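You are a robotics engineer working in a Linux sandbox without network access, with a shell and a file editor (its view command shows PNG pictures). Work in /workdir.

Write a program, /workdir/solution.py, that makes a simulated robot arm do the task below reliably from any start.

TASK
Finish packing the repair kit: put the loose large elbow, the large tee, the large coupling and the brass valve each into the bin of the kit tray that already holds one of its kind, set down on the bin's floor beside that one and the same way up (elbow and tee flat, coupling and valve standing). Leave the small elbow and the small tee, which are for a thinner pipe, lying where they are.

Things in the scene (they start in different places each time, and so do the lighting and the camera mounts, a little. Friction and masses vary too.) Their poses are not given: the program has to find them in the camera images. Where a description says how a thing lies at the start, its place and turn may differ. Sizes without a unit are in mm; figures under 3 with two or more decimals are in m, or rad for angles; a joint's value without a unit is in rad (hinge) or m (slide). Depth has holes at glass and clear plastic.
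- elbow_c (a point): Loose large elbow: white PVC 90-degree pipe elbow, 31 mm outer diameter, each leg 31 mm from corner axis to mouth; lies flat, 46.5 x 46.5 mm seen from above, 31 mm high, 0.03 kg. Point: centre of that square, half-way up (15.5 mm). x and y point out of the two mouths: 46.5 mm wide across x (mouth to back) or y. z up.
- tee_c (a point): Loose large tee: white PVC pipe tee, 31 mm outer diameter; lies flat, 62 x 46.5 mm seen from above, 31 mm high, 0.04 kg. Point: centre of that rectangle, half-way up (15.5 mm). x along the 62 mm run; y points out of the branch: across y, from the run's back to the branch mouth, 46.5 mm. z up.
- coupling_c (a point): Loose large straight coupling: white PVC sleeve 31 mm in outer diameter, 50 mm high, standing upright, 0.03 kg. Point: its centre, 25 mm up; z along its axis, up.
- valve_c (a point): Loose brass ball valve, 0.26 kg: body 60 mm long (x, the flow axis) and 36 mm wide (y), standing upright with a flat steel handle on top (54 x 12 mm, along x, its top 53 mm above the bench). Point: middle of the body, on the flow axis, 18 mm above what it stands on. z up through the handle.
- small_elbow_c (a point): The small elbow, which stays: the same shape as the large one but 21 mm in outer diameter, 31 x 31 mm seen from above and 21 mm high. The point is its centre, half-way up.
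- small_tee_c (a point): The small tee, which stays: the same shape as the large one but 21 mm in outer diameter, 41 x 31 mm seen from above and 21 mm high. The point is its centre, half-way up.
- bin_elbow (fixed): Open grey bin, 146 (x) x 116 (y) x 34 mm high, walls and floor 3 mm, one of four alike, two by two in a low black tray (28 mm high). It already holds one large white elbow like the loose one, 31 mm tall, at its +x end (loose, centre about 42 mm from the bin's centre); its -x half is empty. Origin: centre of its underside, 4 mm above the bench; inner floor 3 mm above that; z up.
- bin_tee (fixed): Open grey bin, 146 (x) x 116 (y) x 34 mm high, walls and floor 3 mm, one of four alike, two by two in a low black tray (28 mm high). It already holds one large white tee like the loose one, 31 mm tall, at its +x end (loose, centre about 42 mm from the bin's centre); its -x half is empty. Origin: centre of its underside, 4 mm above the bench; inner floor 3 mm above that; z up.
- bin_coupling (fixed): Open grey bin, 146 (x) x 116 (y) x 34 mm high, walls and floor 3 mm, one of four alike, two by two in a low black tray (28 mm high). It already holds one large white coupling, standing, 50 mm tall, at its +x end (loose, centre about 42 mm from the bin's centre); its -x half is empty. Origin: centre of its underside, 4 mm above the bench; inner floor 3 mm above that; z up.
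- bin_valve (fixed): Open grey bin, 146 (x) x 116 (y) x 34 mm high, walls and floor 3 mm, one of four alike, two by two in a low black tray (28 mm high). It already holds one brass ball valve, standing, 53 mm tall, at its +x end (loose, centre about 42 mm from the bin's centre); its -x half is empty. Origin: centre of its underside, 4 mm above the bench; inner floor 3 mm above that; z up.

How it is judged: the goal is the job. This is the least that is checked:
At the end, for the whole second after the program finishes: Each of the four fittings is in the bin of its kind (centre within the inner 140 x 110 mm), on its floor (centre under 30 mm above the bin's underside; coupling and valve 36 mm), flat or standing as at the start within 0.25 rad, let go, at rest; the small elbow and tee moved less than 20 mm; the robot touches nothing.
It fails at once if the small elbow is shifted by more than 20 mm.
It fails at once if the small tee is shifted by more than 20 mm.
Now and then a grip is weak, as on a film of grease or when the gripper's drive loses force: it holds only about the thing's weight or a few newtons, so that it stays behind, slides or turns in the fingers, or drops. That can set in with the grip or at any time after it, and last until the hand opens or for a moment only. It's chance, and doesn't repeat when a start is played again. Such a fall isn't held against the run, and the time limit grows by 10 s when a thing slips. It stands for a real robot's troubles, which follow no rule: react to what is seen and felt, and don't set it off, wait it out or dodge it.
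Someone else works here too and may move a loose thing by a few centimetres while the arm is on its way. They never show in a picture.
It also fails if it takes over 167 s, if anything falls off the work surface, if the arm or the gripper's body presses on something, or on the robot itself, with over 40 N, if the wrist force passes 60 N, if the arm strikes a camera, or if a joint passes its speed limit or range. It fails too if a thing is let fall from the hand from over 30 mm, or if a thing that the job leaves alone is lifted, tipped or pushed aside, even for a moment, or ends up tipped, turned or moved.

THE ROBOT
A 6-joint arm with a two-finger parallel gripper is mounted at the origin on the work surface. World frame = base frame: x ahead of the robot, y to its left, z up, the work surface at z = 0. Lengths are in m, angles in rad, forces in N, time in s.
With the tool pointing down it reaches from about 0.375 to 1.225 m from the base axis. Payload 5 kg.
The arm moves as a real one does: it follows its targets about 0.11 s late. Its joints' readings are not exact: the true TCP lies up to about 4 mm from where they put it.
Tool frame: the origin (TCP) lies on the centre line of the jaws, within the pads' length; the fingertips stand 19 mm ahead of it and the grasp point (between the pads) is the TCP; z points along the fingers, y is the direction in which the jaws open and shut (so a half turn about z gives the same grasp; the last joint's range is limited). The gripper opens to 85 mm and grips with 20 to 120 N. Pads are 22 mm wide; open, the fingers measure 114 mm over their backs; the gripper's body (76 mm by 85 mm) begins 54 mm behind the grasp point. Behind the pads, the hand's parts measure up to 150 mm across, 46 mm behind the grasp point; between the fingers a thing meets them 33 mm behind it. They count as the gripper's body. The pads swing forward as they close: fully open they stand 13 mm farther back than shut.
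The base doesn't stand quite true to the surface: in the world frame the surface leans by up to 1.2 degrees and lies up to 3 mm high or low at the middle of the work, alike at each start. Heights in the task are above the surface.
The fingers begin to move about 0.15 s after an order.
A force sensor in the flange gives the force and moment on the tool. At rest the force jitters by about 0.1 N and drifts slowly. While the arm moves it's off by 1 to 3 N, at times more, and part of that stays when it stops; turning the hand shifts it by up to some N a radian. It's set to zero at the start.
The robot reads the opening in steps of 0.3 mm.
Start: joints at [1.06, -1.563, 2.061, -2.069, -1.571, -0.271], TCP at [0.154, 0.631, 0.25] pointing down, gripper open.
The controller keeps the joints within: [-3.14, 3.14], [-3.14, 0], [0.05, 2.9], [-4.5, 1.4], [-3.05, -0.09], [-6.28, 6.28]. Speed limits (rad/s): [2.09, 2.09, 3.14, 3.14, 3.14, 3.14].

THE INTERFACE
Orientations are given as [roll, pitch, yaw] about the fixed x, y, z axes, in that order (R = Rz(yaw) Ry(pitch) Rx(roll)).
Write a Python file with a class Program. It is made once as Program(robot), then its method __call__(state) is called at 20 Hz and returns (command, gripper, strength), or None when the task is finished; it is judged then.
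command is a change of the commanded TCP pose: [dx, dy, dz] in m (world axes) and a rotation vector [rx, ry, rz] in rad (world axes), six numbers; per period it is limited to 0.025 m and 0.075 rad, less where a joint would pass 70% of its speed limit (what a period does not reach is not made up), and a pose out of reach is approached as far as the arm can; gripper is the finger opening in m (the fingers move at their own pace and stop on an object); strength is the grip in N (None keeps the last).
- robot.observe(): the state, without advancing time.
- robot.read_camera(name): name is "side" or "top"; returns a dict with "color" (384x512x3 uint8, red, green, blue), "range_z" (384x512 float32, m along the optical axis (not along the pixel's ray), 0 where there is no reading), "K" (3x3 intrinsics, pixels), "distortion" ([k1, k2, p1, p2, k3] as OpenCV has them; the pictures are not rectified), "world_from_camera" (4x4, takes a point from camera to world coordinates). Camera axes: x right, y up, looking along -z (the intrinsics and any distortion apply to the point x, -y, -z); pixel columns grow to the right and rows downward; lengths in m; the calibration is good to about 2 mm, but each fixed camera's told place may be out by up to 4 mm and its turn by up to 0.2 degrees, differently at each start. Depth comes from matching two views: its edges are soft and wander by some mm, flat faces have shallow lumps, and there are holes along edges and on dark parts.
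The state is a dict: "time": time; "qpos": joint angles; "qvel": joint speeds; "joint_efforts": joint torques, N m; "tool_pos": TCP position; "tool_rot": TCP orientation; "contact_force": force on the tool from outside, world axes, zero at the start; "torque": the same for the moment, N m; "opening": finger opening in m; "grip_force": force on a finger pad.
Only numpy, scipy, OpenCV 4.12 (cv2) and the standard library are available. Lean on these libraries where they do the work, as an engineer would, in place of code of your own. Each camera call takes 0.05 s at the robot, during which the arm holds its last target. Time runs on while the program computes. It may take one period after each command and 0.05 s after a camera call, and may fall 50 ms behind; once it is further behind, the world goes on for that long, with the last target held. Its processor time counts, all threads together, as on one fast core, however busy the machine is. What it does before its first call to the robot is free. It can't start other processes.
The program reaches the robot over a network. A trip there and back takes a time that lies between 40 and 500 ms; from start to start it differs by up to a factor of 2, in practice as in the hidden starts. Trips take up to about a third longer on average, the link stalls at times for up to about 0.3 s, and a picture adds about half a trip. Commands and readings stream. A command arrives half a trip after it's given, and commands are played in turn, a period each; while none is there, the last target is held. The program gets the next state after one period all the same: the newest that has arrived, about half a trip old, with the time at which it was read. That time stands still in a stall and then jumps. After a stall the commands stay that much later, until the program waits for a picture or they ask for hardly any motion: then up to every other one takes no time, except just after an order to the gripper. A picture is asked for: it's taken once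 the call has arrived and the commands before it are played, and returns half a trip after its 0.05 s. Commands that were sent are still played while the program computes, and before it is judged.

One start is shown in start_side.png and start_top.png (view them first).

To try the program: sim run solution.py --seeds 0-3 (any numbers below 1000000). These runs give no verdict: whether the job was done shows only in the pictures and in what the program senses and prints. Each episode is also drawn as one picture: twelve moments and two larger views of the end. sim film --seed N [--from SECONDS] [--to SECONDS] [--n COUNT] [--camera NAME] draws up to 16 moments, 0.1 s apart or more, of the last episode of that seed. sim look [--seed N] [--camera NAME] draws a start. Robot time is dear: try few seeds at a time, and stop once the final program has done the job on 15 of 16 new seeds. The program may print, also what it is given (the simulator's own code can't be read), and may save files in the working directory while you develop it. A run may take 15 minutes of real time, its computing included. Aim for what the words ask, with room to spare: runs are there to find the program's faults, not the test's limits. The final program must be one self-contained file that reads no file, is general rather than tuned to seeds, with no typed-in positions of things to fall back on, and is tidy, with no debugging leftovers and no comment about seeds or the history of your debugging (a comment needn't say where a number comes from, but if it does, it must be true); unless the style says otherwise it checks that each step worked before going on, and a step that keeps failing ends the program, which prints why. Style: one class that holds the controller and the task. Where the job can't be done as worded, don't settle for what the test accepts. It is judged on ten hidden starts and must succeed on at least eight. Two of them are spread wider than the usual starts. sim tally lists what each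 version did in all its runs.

View /workdir/start_side.png

View /workdir/start_top.png

```bash
cd /workdir; ls -la; sim --help; sim run --help; sim look --help; sim film --help; nproc; python3 -c "import matplotlib; print('mpl')"; python3 -V
```

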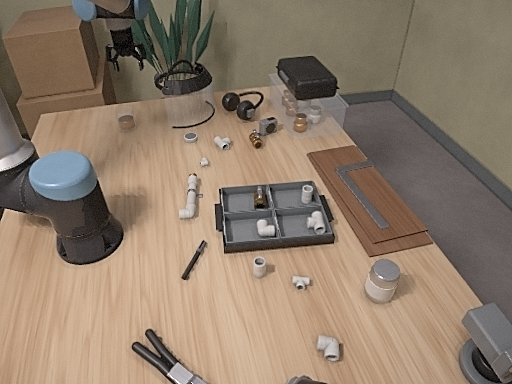

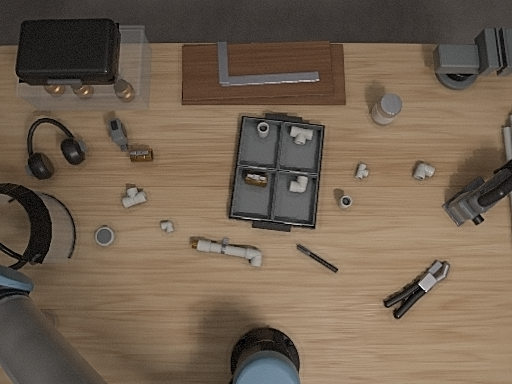

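```text
total 584
drwxr-xr-x  3 agent agent   4096 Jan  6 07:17 .
drwxr-xr-x 23 root  root    4096 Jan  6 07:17 ..
drwxr-xr-x  2 agent agent   4096 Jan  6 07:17 pics
-rw-r--r--  1 agent agent 292558 Jan  1  1970 start_side.png
-rw-r--r--  1 agent agent 289095 Jan  1  1970 start_top.png
usage: sim [-h] {run,look,film,tally} ...

positional arguments:
  {run,look,film,tally}

options:
  -h, --help            show this help message and exit
usage: sim run [-h] [--seeds SEEDS] [--film] program

positional arguments:
  program

options:
  -h, --help     show this help message and exit
  --seeds SEEDS
  --film
usage: sim look [-h] [--seed SEED] [--camera CAMERA]

options:
  -h, --help       show this help message and exit
  --seed SEED
  --camera CAMERA
usage: sim film [-h] [--seed SEED] [--from START] [--to STOP] [--n N]
                [--camera CAMERA]

options:
  -h, --help       show this help message and exit
  --seed SEED
  --from START
  --to STOP
  --n N
  --camera CAMERA
4
Python 3.13.15
Traceback (most recent call last):
  File "<string>", line 1, in <module>
    import matplotlib; print('mpl')
    ^^^^^^^^^^^^^^^^^
ModuleNotFoundError: No module named 'matplotlib'
```

```bash
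cd /workdir; mkdir -p data; cat > cap.py <<'E'
import numpy as np, pickle, time, os
class Program:
    def __init__(s, robot):
        s.r=robot
    def __call__(s, st):
        d={'st':st}
        for n in ('top','side'):
            d[n]=[]
            for i in range(3):
                d[n].append(s.r.read_camera(n)); print(n, s.r.observe()['time'])
        print(st)
        k=len(os.listdir('/workdir/data'))
        pickle.dump(d,open('/workdir/data/c%d_%d.pkl'%(k,time.time_ns()%100000),'wb'))
        return None
E
time sim run cap.py --seeds 0-1; ls data pics; sim tally
```

```text
seed 0: ran (3.5 s)
  peaks (forces smoothed over 0.04 s; joint_speed as a share of its limit): {'wrist_N': 0.04, 'joint_speed': 0.0}
  printed:
    top 0.2583
    top 0.625
    top 1.0
    side 1.3833
    side 1.7167
    side 2.0667
    {'time': 0.0, 'qpos': array([ 1.05999456, -1.56330286,  2.06121048, -2.06879797, -1.57080048,
           -0.27101429]), 'qvel': array([ 0.00011413, -0.00023571, -0.00108736, -0.00030491, -0.00117931,
            0.00011728]), 'joint_efforts': array([ 4.26320067e-01, -4.32388072e+01, -4.11274784e+01, -4.10354187e+00,
           -1.11095584e-02,  2.15397934e-03]), 'tool_pos': array([0.15439039, 0.6314101 , 0.25034118]), 'tool_rot': array([ 3.14156348e+00, -8.94769638e-05,  1.33100885e+00]), 'contact_force': array([0., 0., 0.]), 'torque': array([-3.11766288e-05, -4.38665128e-04,  2.65353098e-04]), 'grip_force': 0.0, 'opening': 0.085408}
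seed 1: ran (3.36 s)
  peaks (forces smoothed over 0.04 s; joint_speed as a share of its limit): {'wrist_N': 0.04, 'joint_speed': 0.0}
  printed:
    top 0.25
    top 0.5333
    top 0.8333
    side 1.25
    side 1.6083
    side 1.9667
    {'time': 0.0, 'qpos': array([ 1.06000126, -1.56329671,  2.06120113, -2.06880465, -1.57079859,
           -0.27099655]), 'qvel': array([-4.04579349e-04,  1.29942952e-04, -9.76728117e-04, -2.39453354e-05,
            2.64091316e-04,  7.71770067e-04]), 'joint_efforts': array([ 4.27494783e-01, -4.32459107e+01, -4.11247973e+01, -4.10273739e+00,
           -5.12346757e-03,  5.03171206e-03]), 'tool_pos': array([0.15438929, 0.63141777, 0.25034395]), 'tool_rot': array([ 3.14156266e+00, -9.95059832e-05,  1.33099782e+00]), 'contact_force': array([0., 0., 0.]), 'torque': array([0.00508438, 0.00338939, 0.00191585]), 'grip_force': 0.0, 'opening': 0.085408}
2 run
data:
c0_8190.pkl
c1_61318.pkl

pics:
version 1, cap.py: 2 runs, on seeds 0-1; peak wrist force 0 N, highest fall 0 mm, largest shift of a thing to be left alone 0 mm
The program as it stands hasn't run.

real	0m7.618s
user	0m0.032s
sys	0m0.004s
```

```bash
cd /workdir; sed -i 's/; print(n, s.r.observe().*$//; /print(st)/d' cap.py; sim run cap.py --seeds 2-11 >/dev/null; ls data pics; cat > v.py <<'E'
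import pickle,glob,numpy as np,cv2
np.set_printoptions(precision=4,suppress=True,linewidth=150)
fs=sorted(glob.glob('data/c*.pkl'),key=lambda f:int(f[6:].split('_')[0]))
ims=[]
for f in fs:
    d=pickle.load(open(f,'rb'))
    ims.append(d['top'][0]['color'][...,::-1])
    if f in fs[:2]:
      for n in ('top','side'):
        c=d[n][0]; print(n,c['K'],c['distortion'],c['world_from_camera'],sep='\n')
cv2.imwrite('m.png',np.vstack([np.hstack(ims[i:i+3]) for i in range(0,12,3)]))
E
python3 v.py
```

View /workdir/m.png

```text
data:
c0_8190.pkl
c10_11324.pkl
c11_35781.pkl
c1_61318.pkl
c2_86300.pkl
c3_45406.pkl
c4_88454.pkl
c5_79823.pkl
c6_17151.pkl
c7_68943.pkl
c8_81964.pkl
c9_38029.pkl

pics:
top
[[418.015    0.     250.0699]
 [  0.     418.015  187.493 ]
 [  0.       0.       1.    ]]
[-0.0462  0.      0.      0.      0.    ]
[[-0.0199  0.9826 -0.1848  0.2555]
 [-0.9997 -0.0226 -0.0126  0.0132]
 [-0.0166  0.1845  0.9827  1.2298]
 [ 0.      0.      0.      1.    ]]
side
[[375.7712   0.     246.3189]
 [  0.     375.7712 193.2996]
 [  0.       0.       1.    ]]
[-0.0856  0.      0.      0.      0.    ]
[[ 0.9725  0.1637 -0.1658  0.2884]
 [-0.2323  0.626  -0.7444 -0.824 ]
 [-0.0181  0.7625  0.6468  0.7922]
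 [ 0.      0.      0.      1.    ]]
top
[[418.015    0.     250.0699]
 [  0.     418.015  187.493 ]
 [  0.       0.       1.    ]]
[-0.0462  0.      0.      0.      0.    ]
[[-0.0059  0.9842 -0.1769  0.2707]
 [-0.9999 -0.0078 -0.0103  0.0036]
 [-0.0115  0.1768  0.9842  1.2072]
 [ 0.      0.      0.      1.    ]]
side
[[375.7712   0.     246.3189]
 [  0.     375.7712 193.2996]
 [  0.       0.       1.    ]]
[-0.0856  0.      0.      0.      0.    ]
[[ 0.9774  0.1266 -0.1693  0.2889]
 [-0.2111  0.6253 -0.7513 -0.8383]
 [ 0.0107  0.77    0.6379  0.7779]
 [ 0.      0.      0.      1.    ]]
```

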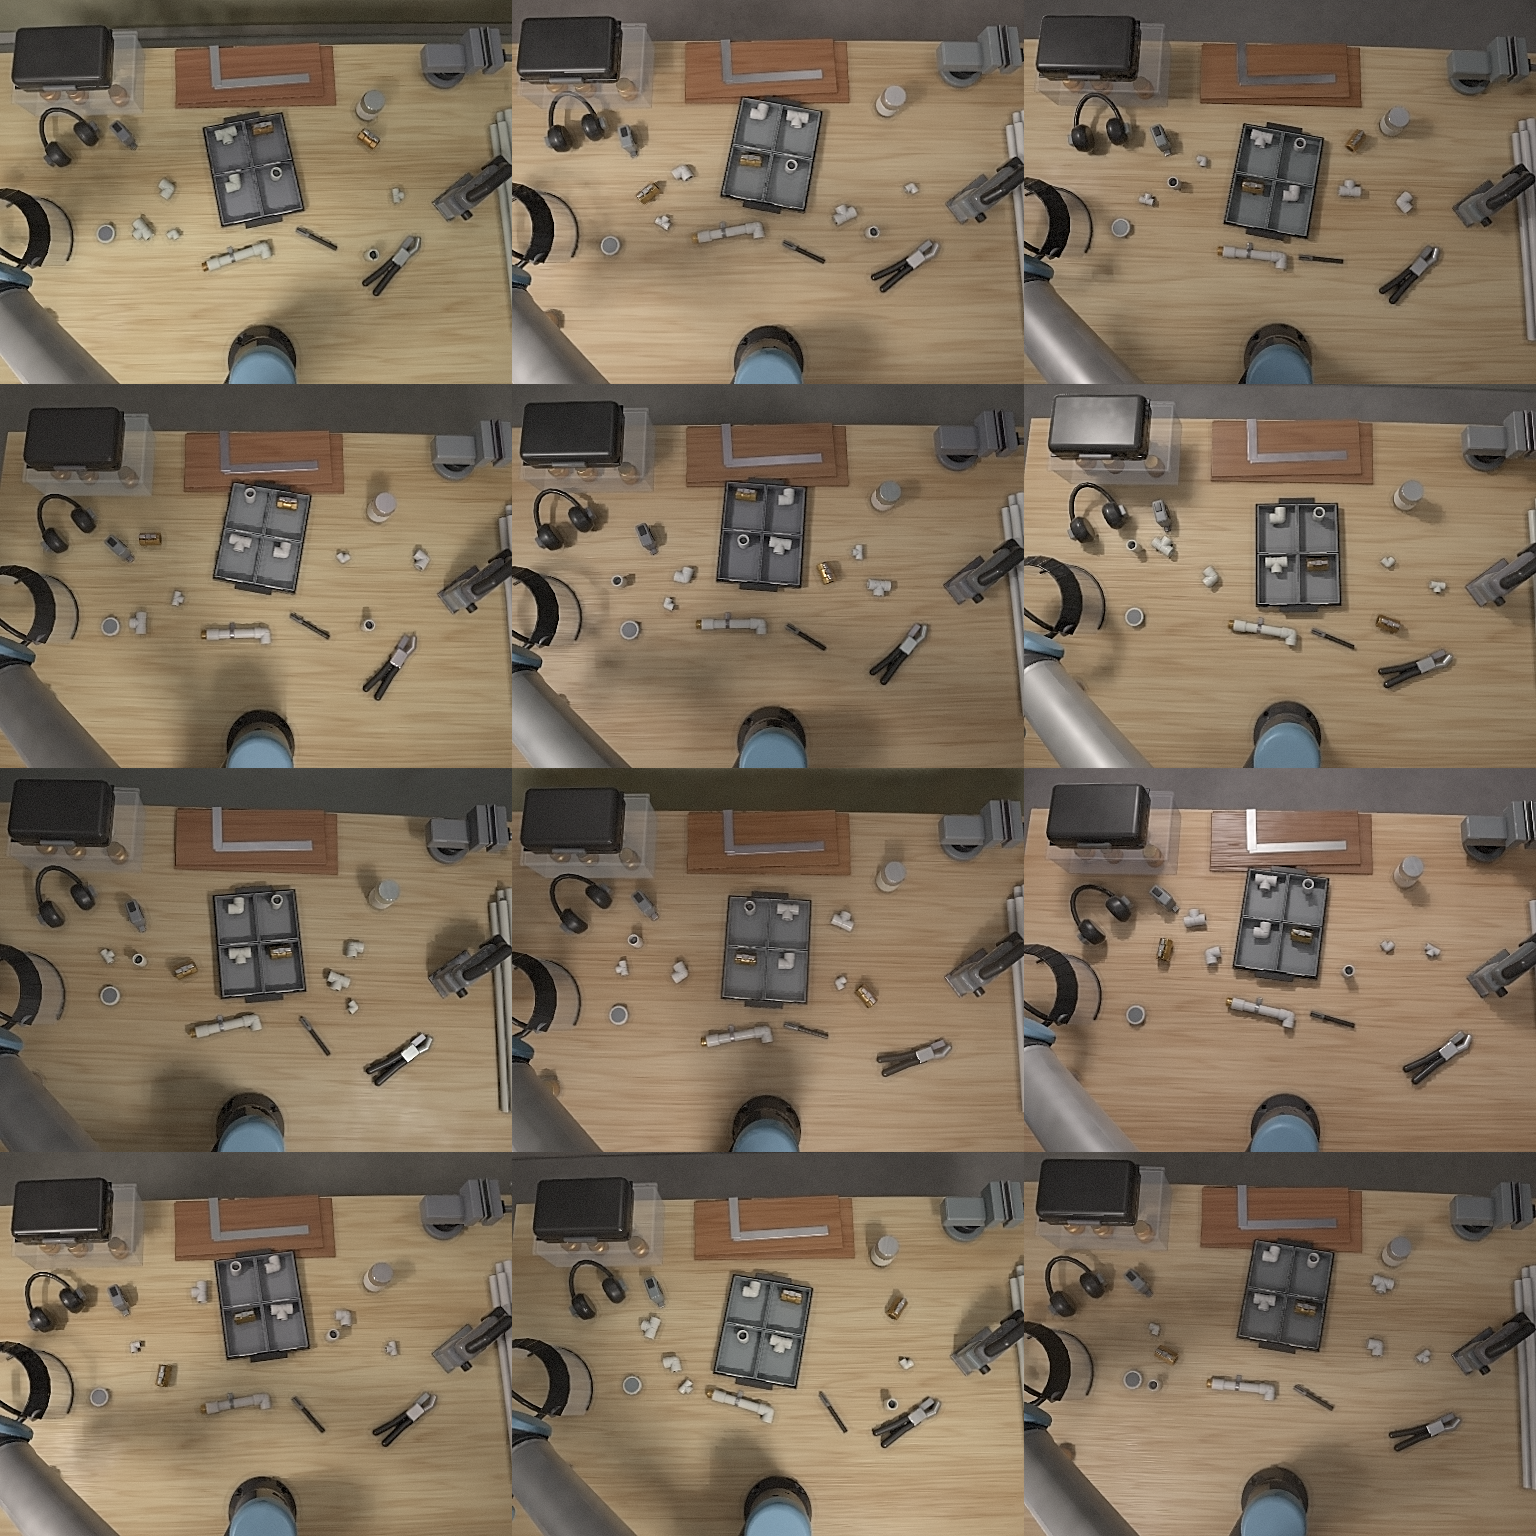

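```bash
cd /workdir; cat > lib.py <<'E'
import pickle,glob,numpy as np,cv2
np.set_printoptions(precision=4,suppress=True,linewidth=150)
fs=sorted(glob.glob('data/c*.pkl'),key=lambda f:int(f[6:].split('_')[0]))
def load(i): return pickle.load(open(fs[i],'rb'))
def cloud(c,z=None):
    z=c['range_z'] if z is None else z
    v,u=np.mgrid[:384,:512]
    n=cv2.undistortPoints(np.stack([u,v],-1).reshape(-1,1,2).astype(np.float64),np.array(c['K']),np.array(c['distortion'])).reshape(384,512,2)
    p=np.stack([n[...,0]*z,-n[...,1]*z,-z],-1)
    T=np.array(c['world_from_camera'])
    return p@T[:3,:3].T+T[:3,3]
def plane(P,ok):
    m=ok&(abs(P[...,2])<.03)&(P[...,0]>.2)&(P[...,0]<.8)&(abs(P[...,1])<.5)
    q=P[m];A=np.c_[q[:,:2],np.ones(len(q))];k=np.ones(len(q),bool)
    for t in (.01,.006,.004,.003,.003):
        w=np.linalg.lstsq(A[k],q[k,2],rcond=None)[0];r=q[:,2]-A@w;k=abs(r)<t
    return w,r[k].std()
E
cat > v.py <<'E'
from lib import *
for i in range(12):
    d=load(i)
    for n in ('top','side'):
        c=d[n][0];P=cloud(c);w,s=plane(P,c['range_z']>0);
        dz=d[n][1]['range_z']-c['range_z'];m=(d[n][1]['range_z']>0)&(c['range_z']>0)
        print(i,n,w,s,w@[.55,0,1],np.median(abs(dz[m])))
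d=load(0)
rows=[]
for n,sl in (('top',np.s_[100:290,90:420]),('side',np.s_[120:370,130:400])):
    o=[]
    for c in d[n][:2]:
        P=cloud(c);w,s=plane(P,c['range_z']>0);h=P[...,2]-P[...,:2]@w[:2]-w[2]
        im=cv2.applyColorMap(np.clip((h+.005)/.065*255,0,255).astype(np.uint8),cv2.COLORMAP_TURBO);im[c['range_z']==0]=0
        o.append(im[sl])
    o.insert(0,c['color'][...,::-1][sl])
    cv2.imwrite(n+'.png',cv2.resize(np.vstack(o) if n=='top' else np.hstack(o[:2]),None,fx=3.5,fy=3.5,interpolation=cv2.INTER_NEAREST))
E
python3 v.py
```

View /workdir/top.png

View /workdir/side.png

```text
0 top [ 0.008   0.017  -0.0019] 0.0016321421388975415 0.002520918814430081 0.0026925802
0 side [ 0.0053  0.0127 -0.0041] 0.0015421941914717273 -0.001171616463724886 0.0028591156
1 top [0.0086 0.0146 0.0052] 0.0016197978449059532 0.009892140182464714 0.00255692
1 side [0.0039 0.0156 0.0005] 0.0015267064850931031 0.002673341232602123 0.0030889213
2 top [0.0108 0.0138 0.0025] 0.0016247673573218549 0.008432613544293525 0.0026458204
2 side [ 0.0107  0.0146 -0.0028] 0.0015430910204963717 0.0031350682634181874 0.0032186508
3 top [ 0.0075  0.0126 -0.0063] 0.0016270786683862343 -0.0021474086991999965 0.0027170777
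3 side [ 0.0057  0.0171 -0.0023] 0.001546817750204928 0.0007849363144775512 0.0031650066
4 top [0.0082 0.0143 0.0006] 0.0016262244949331185 0.005079959325952538 0.0026186705
4 side [ 0.0074  0.0154 -0.0024] 0.0015331682206082217 0.0016107864190461744 0.0030868351
5 top [0.0079 0.0108 0.0007] 0.0016315898244320505 0.005070912344395215 0.0026100874
5 side [ 0.0061  0.0104 -0.0048] 0.00153705615070787 -0.0014892883966080113 0.0029085577
6 top [0.0067 0.014  0.001 ] 0.001617170394830692 0.004633181040260082 0.0026277304
6 side [ 0.0037  0.0114 -0.0042] 0.001545523422476064 -0.0021240281710807104 0.0028685331
7 top [0.0069 0.0102 0.0026] 0.001622663913743222 0.006406349540152968 0.0026224852
7 side [ 0.0099  0.0126 -0.0048] 0.0015169444452257299 0.0006689233638849396 0.0028139353
8 top [ 0.0108  0.0129 -0.0044] 0.0016322143685062055 0.0015197849163568235 0.002629757
8 side [ 0.0078  0.0132 -0.002 ] 0.0015464175985917166 0.0022758476107339804 0.0030845702
9 top [ 0.0112  0.0132 -0.0041] 0.0016336472782805668 0.0020770796422666877 0.002722025
9 side [ 0.0051  0.0162 -0.0025] 0.001535192936063983 0.00031392088049278424 0.0031660795
10 top [ 0.0054  0.0129 -0.0047] 0.0016226970560403054 -0.0017315789735072797 0.0027394295
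10 side [ 0.0054  0.016  -0.0009] 0.0015342891749147633 0.002113646606733993 0.003062427
11 top [ 0.0076  0.0158 -0.0039] 0.0016308654314961689 0.0002558087157969917 0.0026394129
11 side [ 0.0045  0.0166 -0.0003] 0.001540655819076621 0.002187441972120663 0.003213197
```

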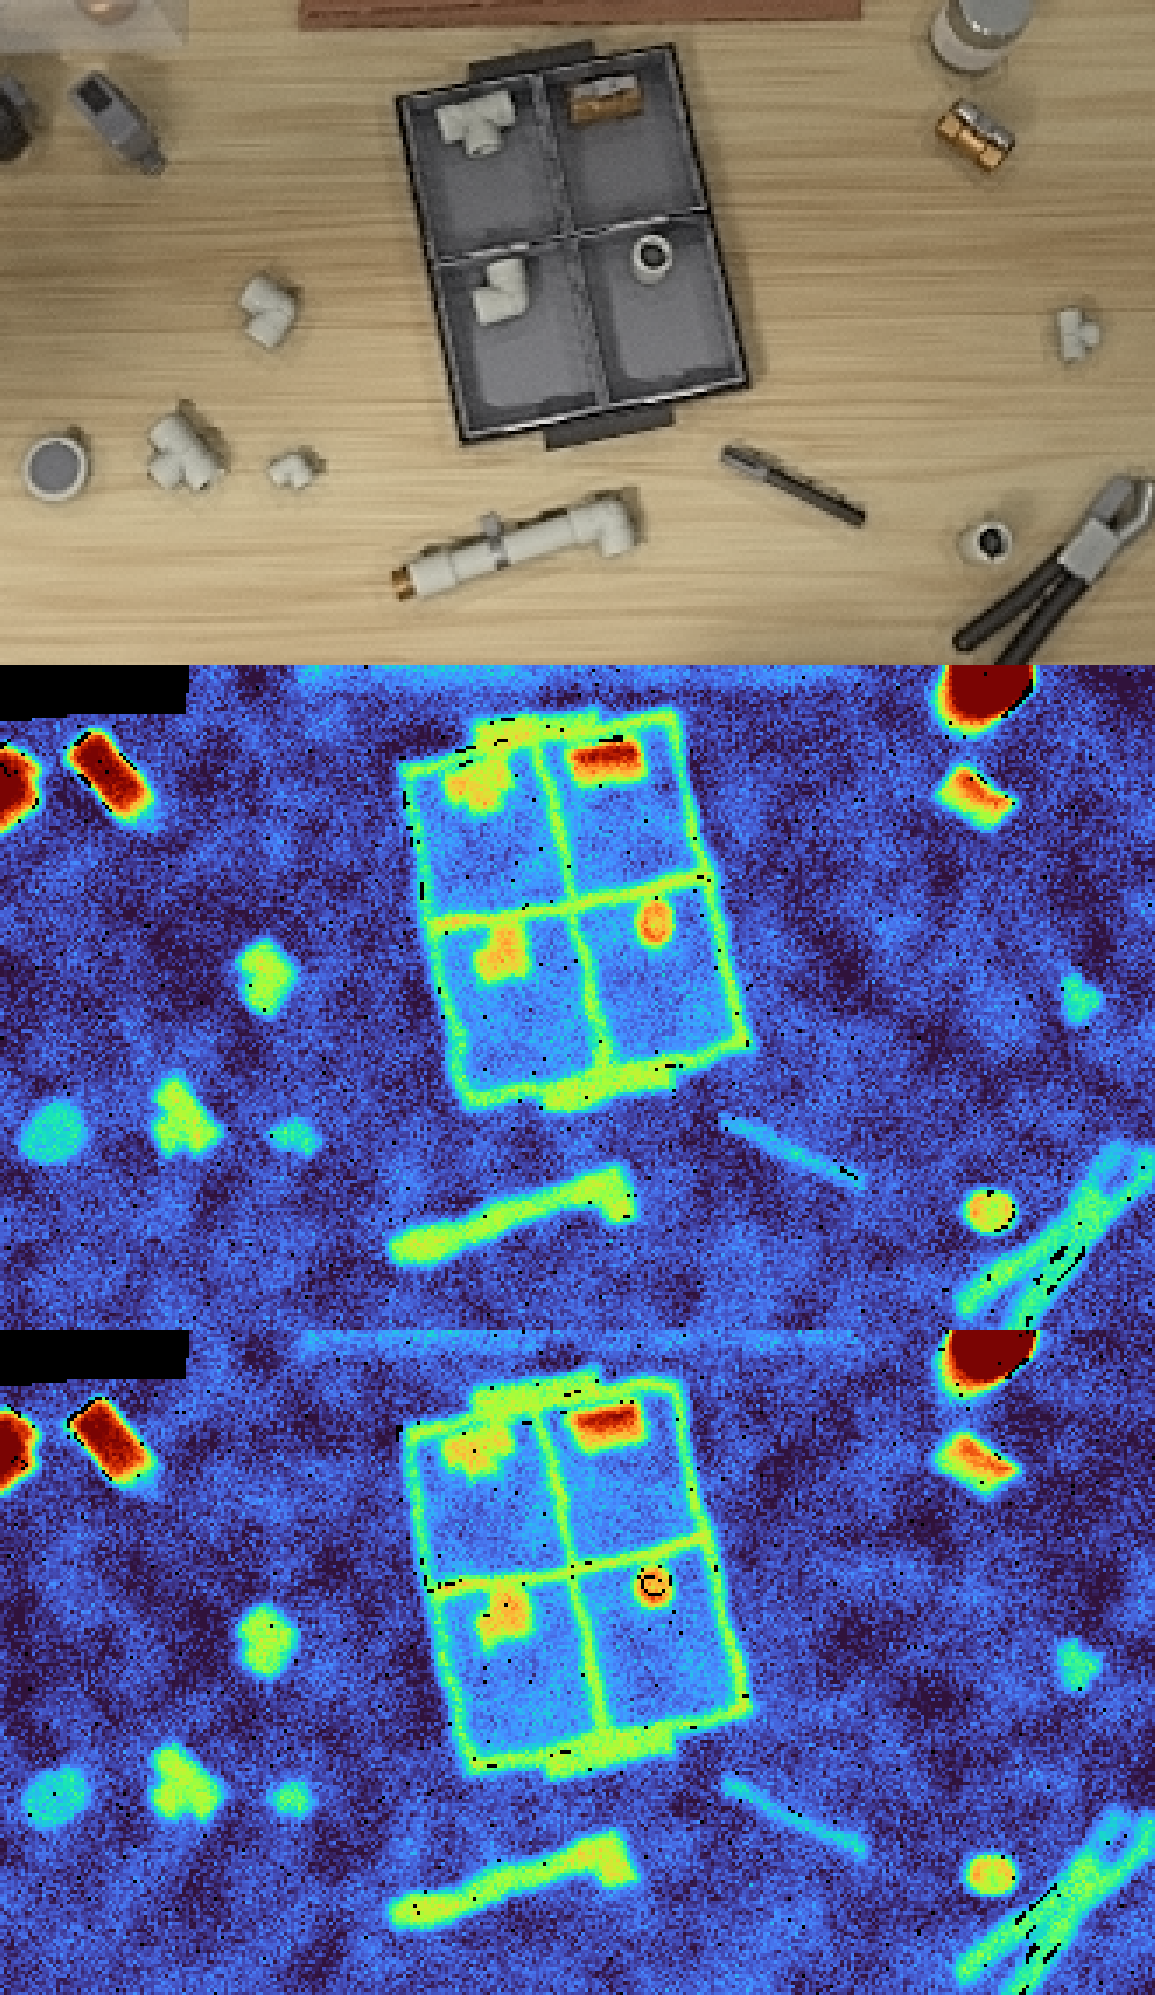

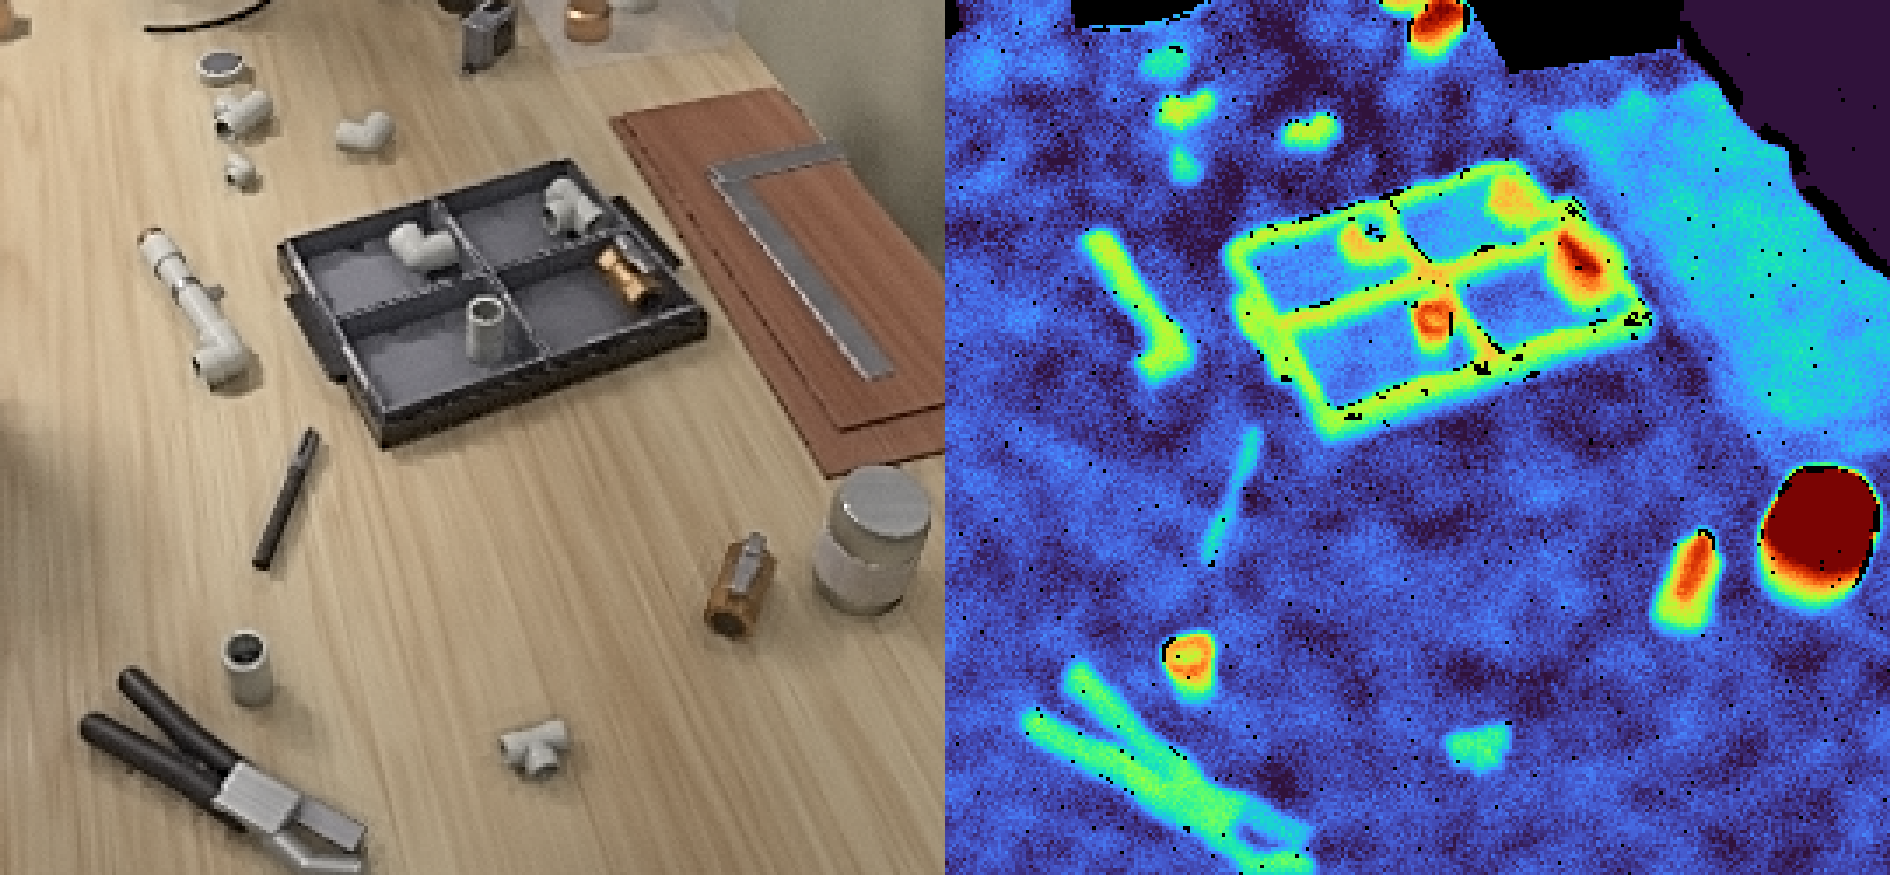

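```bash
cd /workdir; cat > v.py <<'E'
from lib import *
d=load(0)
G=np.zeros((700,900))-1
for n in ('top','side'):
  for c in d[n]:
    P=cloud(c);w,s=plane(P,c['range_z']>0);h=P[...,2]-P[...,:2]@w[:2]-w[2]
    ok=c['range_z']>0
    i=((1.2-P[...,0])/.002).astype(int);j=((.9-P[...,1])/.002).astype(int);ok&=(i>=0)&(i<700)&(j>=0)&(j<900)
    np.maximum.at(G,(i[ok],j[ok]),h[ok])
G=cv2.dilate(G,np.ones((2,2)))
im=cv2.applyColorMap(np.clip(G/.4*255,0,255).astype(np.uint8),cv2.COLORMAP_TURBO);im[G<-.1]=0
for x in np.arange(0,1.2,.2): cv2.line(im,(0,int((1.2-x)/.002)),(900,int((1.2-x)/.002)),(99,99,99))
for y in np.arange(-.8,.9,.2): cv2.line(im,(int((.9-y)/.002),0),(int((.9-y)/.002),700),(99,99,99))
cv2.imwrite('m.png',im)
o=[]
for i in (0,4,5,8):
    d=load(i);c=np.mean([c['color'] for c in d['top']],0)
    c=c[100:290,90:430]
    ch=(c[...,0]-c[...,2])/(c[...,0]+c[...,2]+1)
    o.append(np.hstack([c[...,::-1],np.repeat(np.clip(ch*500+50,0,255)[...,None],3,2)]))
cv2.imwrite('top.png',cv2.resize(np.vstack(o).astype(np.uint8),None,fx=2.5,fy=2.5,interpolation=cv2.INTER_CUBIC))
E
python3 v.py; sim look --seed 4 --camera side; ls pics
```

View /workdir/m.png

View /workdir/top.png

```text
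picture: /workdir/pics/look_1.png
look_1.png
```

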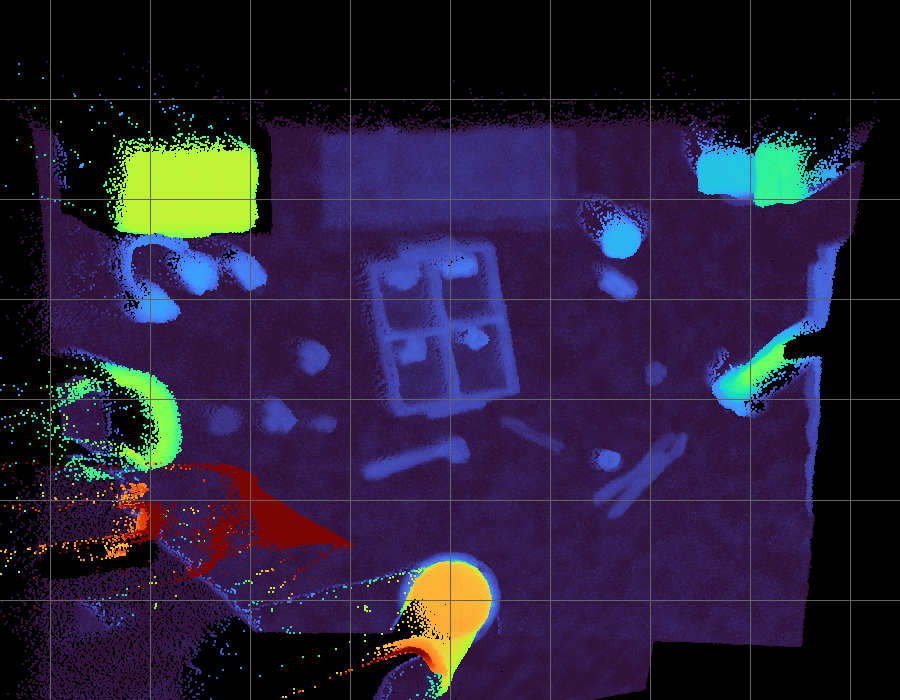

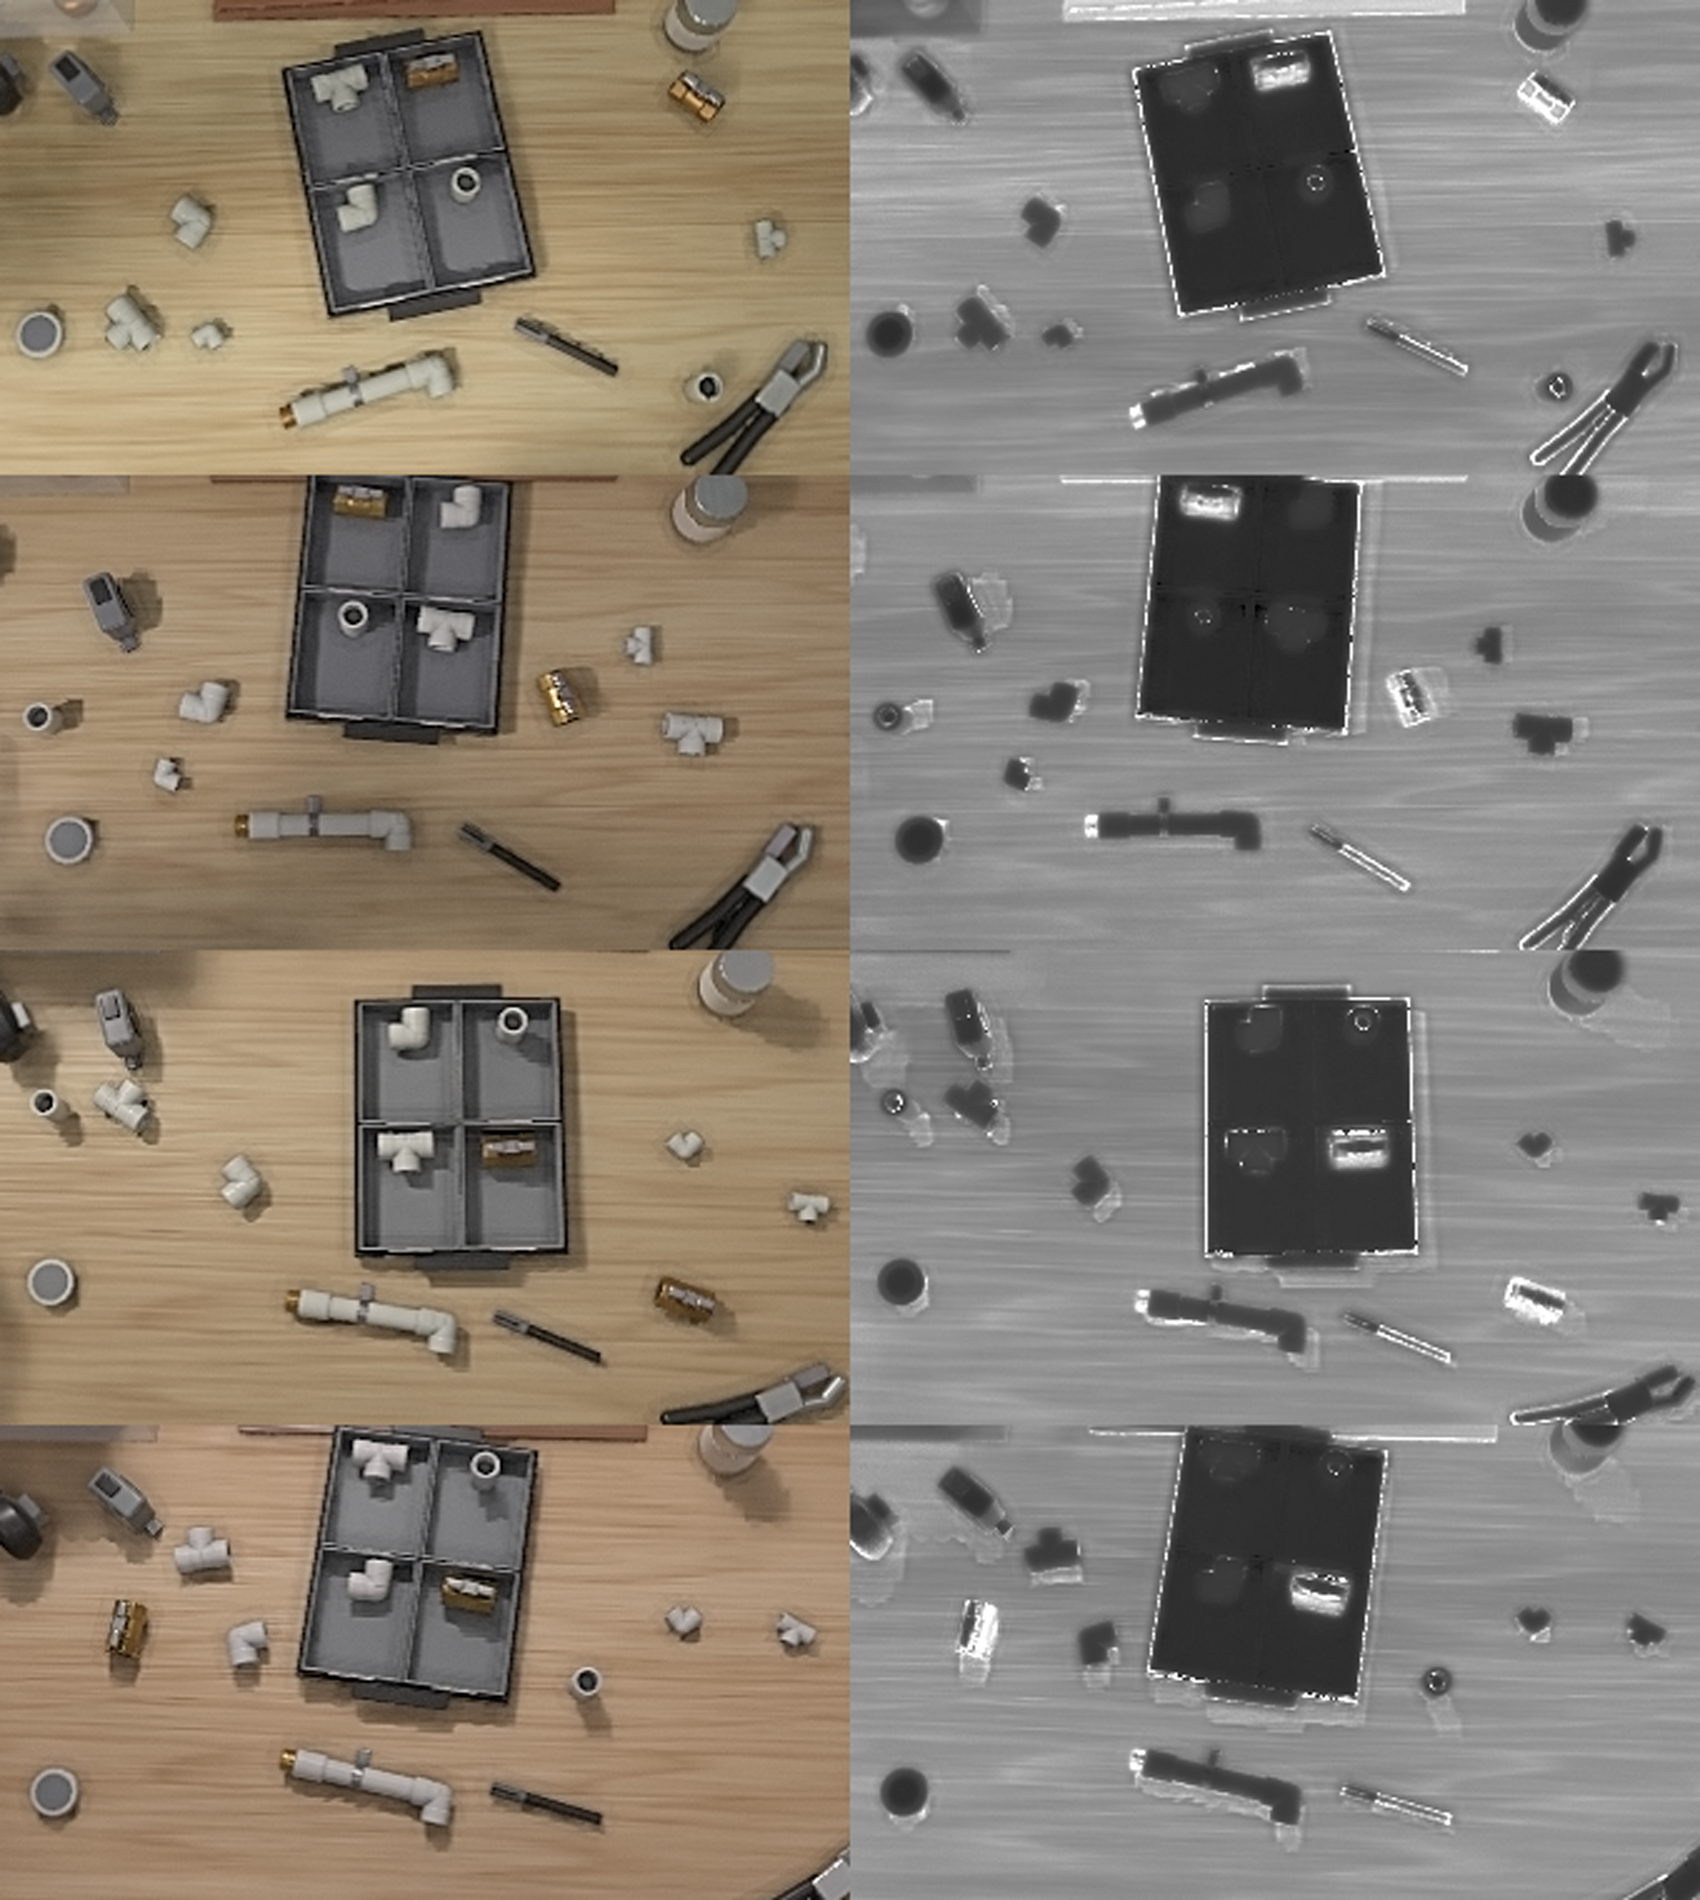

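```bash
cd /workdir; cat > v.py <<'E'
from lib import *
from scipy import ndimage as ni
acc=[];H=[]
for i in range(12):
    d=load(i);c=d['top'][0];Z=np.array([k['range_z'] for k in d['top']]);z=Z.sum(0)/np.maximum((Z>0).sum(0),1)
    P=cloud(c,z);w,s=plane(P,z>0);h=P[...,2]-P[...,:2]@w[:2]-w[2];h[z==0]=.03
    col=np.mean([k['color'] for k in d['top']],0).astype(np.float32)
    T=np.array(c['world_from_camera'])
    def rect(img,x,y,hh):
        p=np.stack([x,y,hh+w[0]*x+w[1]*y+w[2]],-1);q=(p-T[:3,3])@T[:3,:3]*[1,-1,-1]
        n=q[...,:2]/q[...,2:];n*=1+c['distortion'][0]*(n**2).sum(-1,keepdims=True);K=np.array(c['K'])
        return cv2.remap(img.astype(np.float32),(n[...,0]*K[0,0]+K[0,2]).astype(np.float32),(n[...,1]*K[0,0]+K[1,2]).astype(np.float32),cv2.INTER_LINEAR)
    x,y=np.mgrid[.3:.85:.002,-.22:.22:.002]
    ch=(col[...,0]-col[...,2])/(col[...,0]+col[...,2]+1)
    m=ni.binary_opening(ni.binary_fill_holes(rect(ch,x,y,.03)<.08),iterations=3);l,n=ni.label(m);m=l==np.argmax(np.bincount(l.ravel())[1:])+1
    (cx,cy),(a,b),an=cv2.minAreaRect(np.c_[x[m],y[m]].astype(np.float32)*1000)
    if a<b: an-=90
    an=np.radians((an+90)%180-90);print(cx,cy,a,b,np.degrees(an))
    u,v=np.mgrid[-.19:.19:.0005,-.15:.15:.0005]
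    x=cx/1000+u*np.cos(an)-v*np.sin(an);y=cy/1000+u*np.sin(an)+v*np.cos(an)
    acc.append(rect(col,x,y,.036));H.append(rect(h,x,y,.033))
A=np.median(acc,0);H=np.median(H,0)
print(np.round(H[100:200].mean(0)[::4]*1000));print(np.round(H[:,100:150].mean(1)[::4]*1000))
cv2.imwrite('m.png',np.hstack([A[...,::-1]*1.3,cv2.applyColorMap(np.clip(H/.06*255,0,255).astype(np.uint8),cv2.COLORMAP_TURBO)]))
E
python3 v.py
cat > touch.py <<'E'
import numpy as np, cv2, pickle
from scipy.spatial.transform import Rotation as Ro
from scipy import ndimage as ni
def cloud(c):
    z=c['range_z'];v,u=np.mgrid[:384,:512]
    n=cv2.undistortPoints(np.stack([u,v],-1).reshape(-1,1,2).astype(np.float64),np.array(c['K']),np.array(c['distortion'])).reshape(384,512,2)
    T=np.array(c['world_from_camera']);return np.stack([n[...,0]*z,-n[...,1]*z,-z],-1)@T[:3,:3].T+T[:3,3]
def plane(P):
    m=(abs(P[...,2])<.03)&(P[...,0]>.2)&(P[...,0]<.8)&(abs(P[...,1])<.5)
    q=P[m];A=np.c_[q[:,:2],np.ones(len(q))];k=np.ones(len(q),bool)
    for t in (.01,.006,.005,.005,.005):
        w=np.linalg.lstsq(A[k],q[k,2],rcond=None)[0];r=q[:,2]-A@w;k=abs(r)<t
    return w
class Program:
    def __init__(s,r): s.r=r;s.g=s.run();s.o=.0
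    def __call__(s,st):
        s.s=st;c=next(s.g,None)
        return None if c is None else (np.r_[c,0,0,0],s.o,40)
    def go(s,p,v=.3):
        p0=s.p.copy();n=int(np.linalg.norm(p-p0)/v*30)+4
        for i in range(1,n+1):
            t=i/n;q=p0+(p-p0)*t*t*(3-2*t);d=q-s.p;s.p=q;yield d
    def wait(s,n):
        for i in range(n): yield np.zeros(3)
    def run(s):
        s.p=s.s['tool_pos'].copy()
        P=cloud(s.r.read_camera('top'));wt=plane(P);ws=plane(cloud(s.r.read_camera('side')))
        h=cv2.blur(P[...,2]-P[...,:2]@wt[:2]-wt[2],(3,3));D=ni.distance_transform_edt(h<.007)
        yield from s.go(np.array([.2,.4,.25]))
        for k,(t,o) in enumerate((((.35,.3),0),((.62,.25),0),((.62,-.25),0),((.4,-.25),0),((.4,-.25),.06))):
            c=np.where(D>17,np.linalg.norm(P[...,:2]-t,axis=-1),9);xy=P.reshape(-1,3)[c.argmin(),:2];zt=wt@[*xy,1];zs=ws@[*xy,1];s.o=o
            yield from s.go(np.r_[xy,.15]);yield from s.go(np.r_[xy,zs+.028],.15)
            yield from s.wait(12);f0=s.s['contact_force'].copy();print('err',(s.s['tool_pos']-s.p).round(4),'f0',f0.round(2),'open',s.s['opening'])
            for i in range(80):
                if s.s['contact_force'][2]-f0[2]>3: break
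                s.p[2]-=.0003;yield np.array([0,0,-.0003])
            print('touch',xy.round(3),'tcp-top %.1f tcp-side %.1f tcp %.1f'%((s.s['tool_pos'][2]-zt)*1e3,(s.s['tool_pos'][2]-zs)*1e3,s.s['tool_pos'][2]*1e3))
            L=[]
            for i in range(10):
                L.append('%.1f/%.1f'%((s.s['tool_pos'][2]-s.p[2])*1e3,s.s['contact_force'][2]-f0[2]));yield np.zeros(3)
            print(' '.join(L))
            yield from s.go(np.r_[xy,.15])
E
sim run touch.py --seeds 1-2
```

View /workdir/m.png

```text
538.6312255859375 20.038009643554688 326.4508056640625 237.85154724121094 10.256820678710938
582.6075439453125 -13.6630859375 238.3197479248047 328.1920166015625 -11.592170715332031
506.2972412109375 15.783782958984375 239.6937255859375 324.8524169921875 -9.462326049804688
594.212158203125 -1.301300048828125 238.1751251220703 327.940673828125 -9.8458251953125
587.7435302734375 16.930267333984375 238.5166015625 328.9948425292969 -5.3558197021484375
515.72998046875 -24.998123168945312 327.8525085449219 239.15240478515625 1.7183581590652466
519.930419921875 -12.385208129882812 329.3678894042969 238.55172729492188 6.458815574645996
505.28094482421875 1.6898422241210938 235.1208953857422 321.4107971191406 -2.8271255493164062
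582.3253784179688 21.73419189453125 237.48834228515625 339.48321533203125 -6.146629333496094
597.4236450195312 -12.262863159179688 324.3305969238281 237.2626190185547 6.546291351318359
511.172119140625 33.48095703125 238.84425354003906 330.4091491699219 -10.713111877441406
604.9632568359375 -20.396774291992188 236.82440185546875 311.4736022949219 -8.212776184082031
[ 0.  0.  1.  1.  1.  1.  1.  1.  1.  2.  3.  6. 10. 15. 19. 21. 22. 23. 21. 17. 13. 11.  9.  8.  7.  7.  7.  7.  7.  7.  7.  7.  7.  7.  7.  6.  7.
  6.  6.  6.  7.  7.  7.  7.  7.  7.  7.  7.  7.  7.  7.  7.  7.  7.  7.  7.  7.  7.  7.  7.  7.  7.  7.  7.  7.  7.  7.  7.  8.  9. 11. 14. 18. 21.
 23. 22. 21. 19. 15. 12. 10.  9.  8.  8.  8.  8.  8.  8.  8.  8.  8.  8.  8.  7.  7.  7.  7.  7.  7.  7.  7.  7.  8.  7.  7.  7.  7.  7.  7.  7.  7.
  7.  7.  7.  7.  7.  6.  6.  6.  6.  6.  7.  7.  7.  7.  7.  8.  9. 10. 13. 17. 20. 22. 23. 21. 17. 12.  7.  4.  1.  0. -0. -1. -1. -1. -0. -1. -1.
 -1. -1.]
[ 1.  1.  1.  1.  1.  0.  0.  0. -0. -0. -0. -0.  0.  1.  2.  4.  8. 13. 17. 20. 21. 23. 23. 21. 16. 12. 10.  8.  7.  7.  7.  7.  7.  6.  6.  6.  6.
  6.  6.  6.  6.  7.  7.  6.  6.  7.  7.  7.  7.  7.  7.  7.  6.  6.  6.  6.  6.  6.  6.  6.  6.  6.  6.  6.  6.  6.  7.  7.  7.  8.  9. 11. 12. 15.
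 17. 19. 20. 21. 22. 23. 24. 24. 24. 24. 24. 23. 20. 18. 17. 16. 17. 19. 23. 27. 30. 30. 29. 25. 20. 15. 11.  9.  8.  7.  7.  7.  7.  6.  6.  6.  6.
  6.  6.  6.  6.  6.  6.  6.  6.  6.  7.  7.  7.  7.  7.  7.  7.  7.  7.  7.  7.  7.  7.  7.  7.  7.  7.  7.  7.  7.  7.  7.  7.  8.  8.  8.  9. 10.
 11. 12. 13. 14. 15. 16. 16. 16. 17. 17. 17. 18. 18. 18. 18. 19. 19. 21. 23. 25. 26. 26. 24. 20. 15. 11.  7.  5.  4.  2.  2.  1.  2.  2.  3.  3.  4.
  4.  4.  5.  5.  5.]
seed 1: stopped at 6.28 s: the force at the wrist passed 60 N (6.28 s)
  peaks (forces smoothed over 0.04 s; joint_speed as a share of its limit): {'wrist_N': 63.7, 'joint_speed': 0.21}
  printed:
    err [-0. -0. -0.] f0 [-0.12  0.19  0.13] open 0.0
    touch [0.138 0.431] tcp-top 16.7 tcp-side 21.4 tcp 23.3
seed 2: stopped at 7.52 s: the force at the wrist passed 60 N (7.52 s)
  peaks (forces smoothed over 0.04 s; joint_speed as a share of its limit): {'wrist_N': 60.85, 'joint_speed': 0.27}
  printed:
    err [-0.  0.  0.] f0 [0.39 0.06 0.15] open 0.0
seed 1 drawn, picture: /workdir/pics/film_14_1.png
seed 2 drawn, picture: /workdir/pics/film_14_2.png
2 run
[ WARN:0@2.340] global loadsave.cpp:1063 imwrite_ Unsupported depth image for selected encoder is fallbacked to CV_8U.
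```

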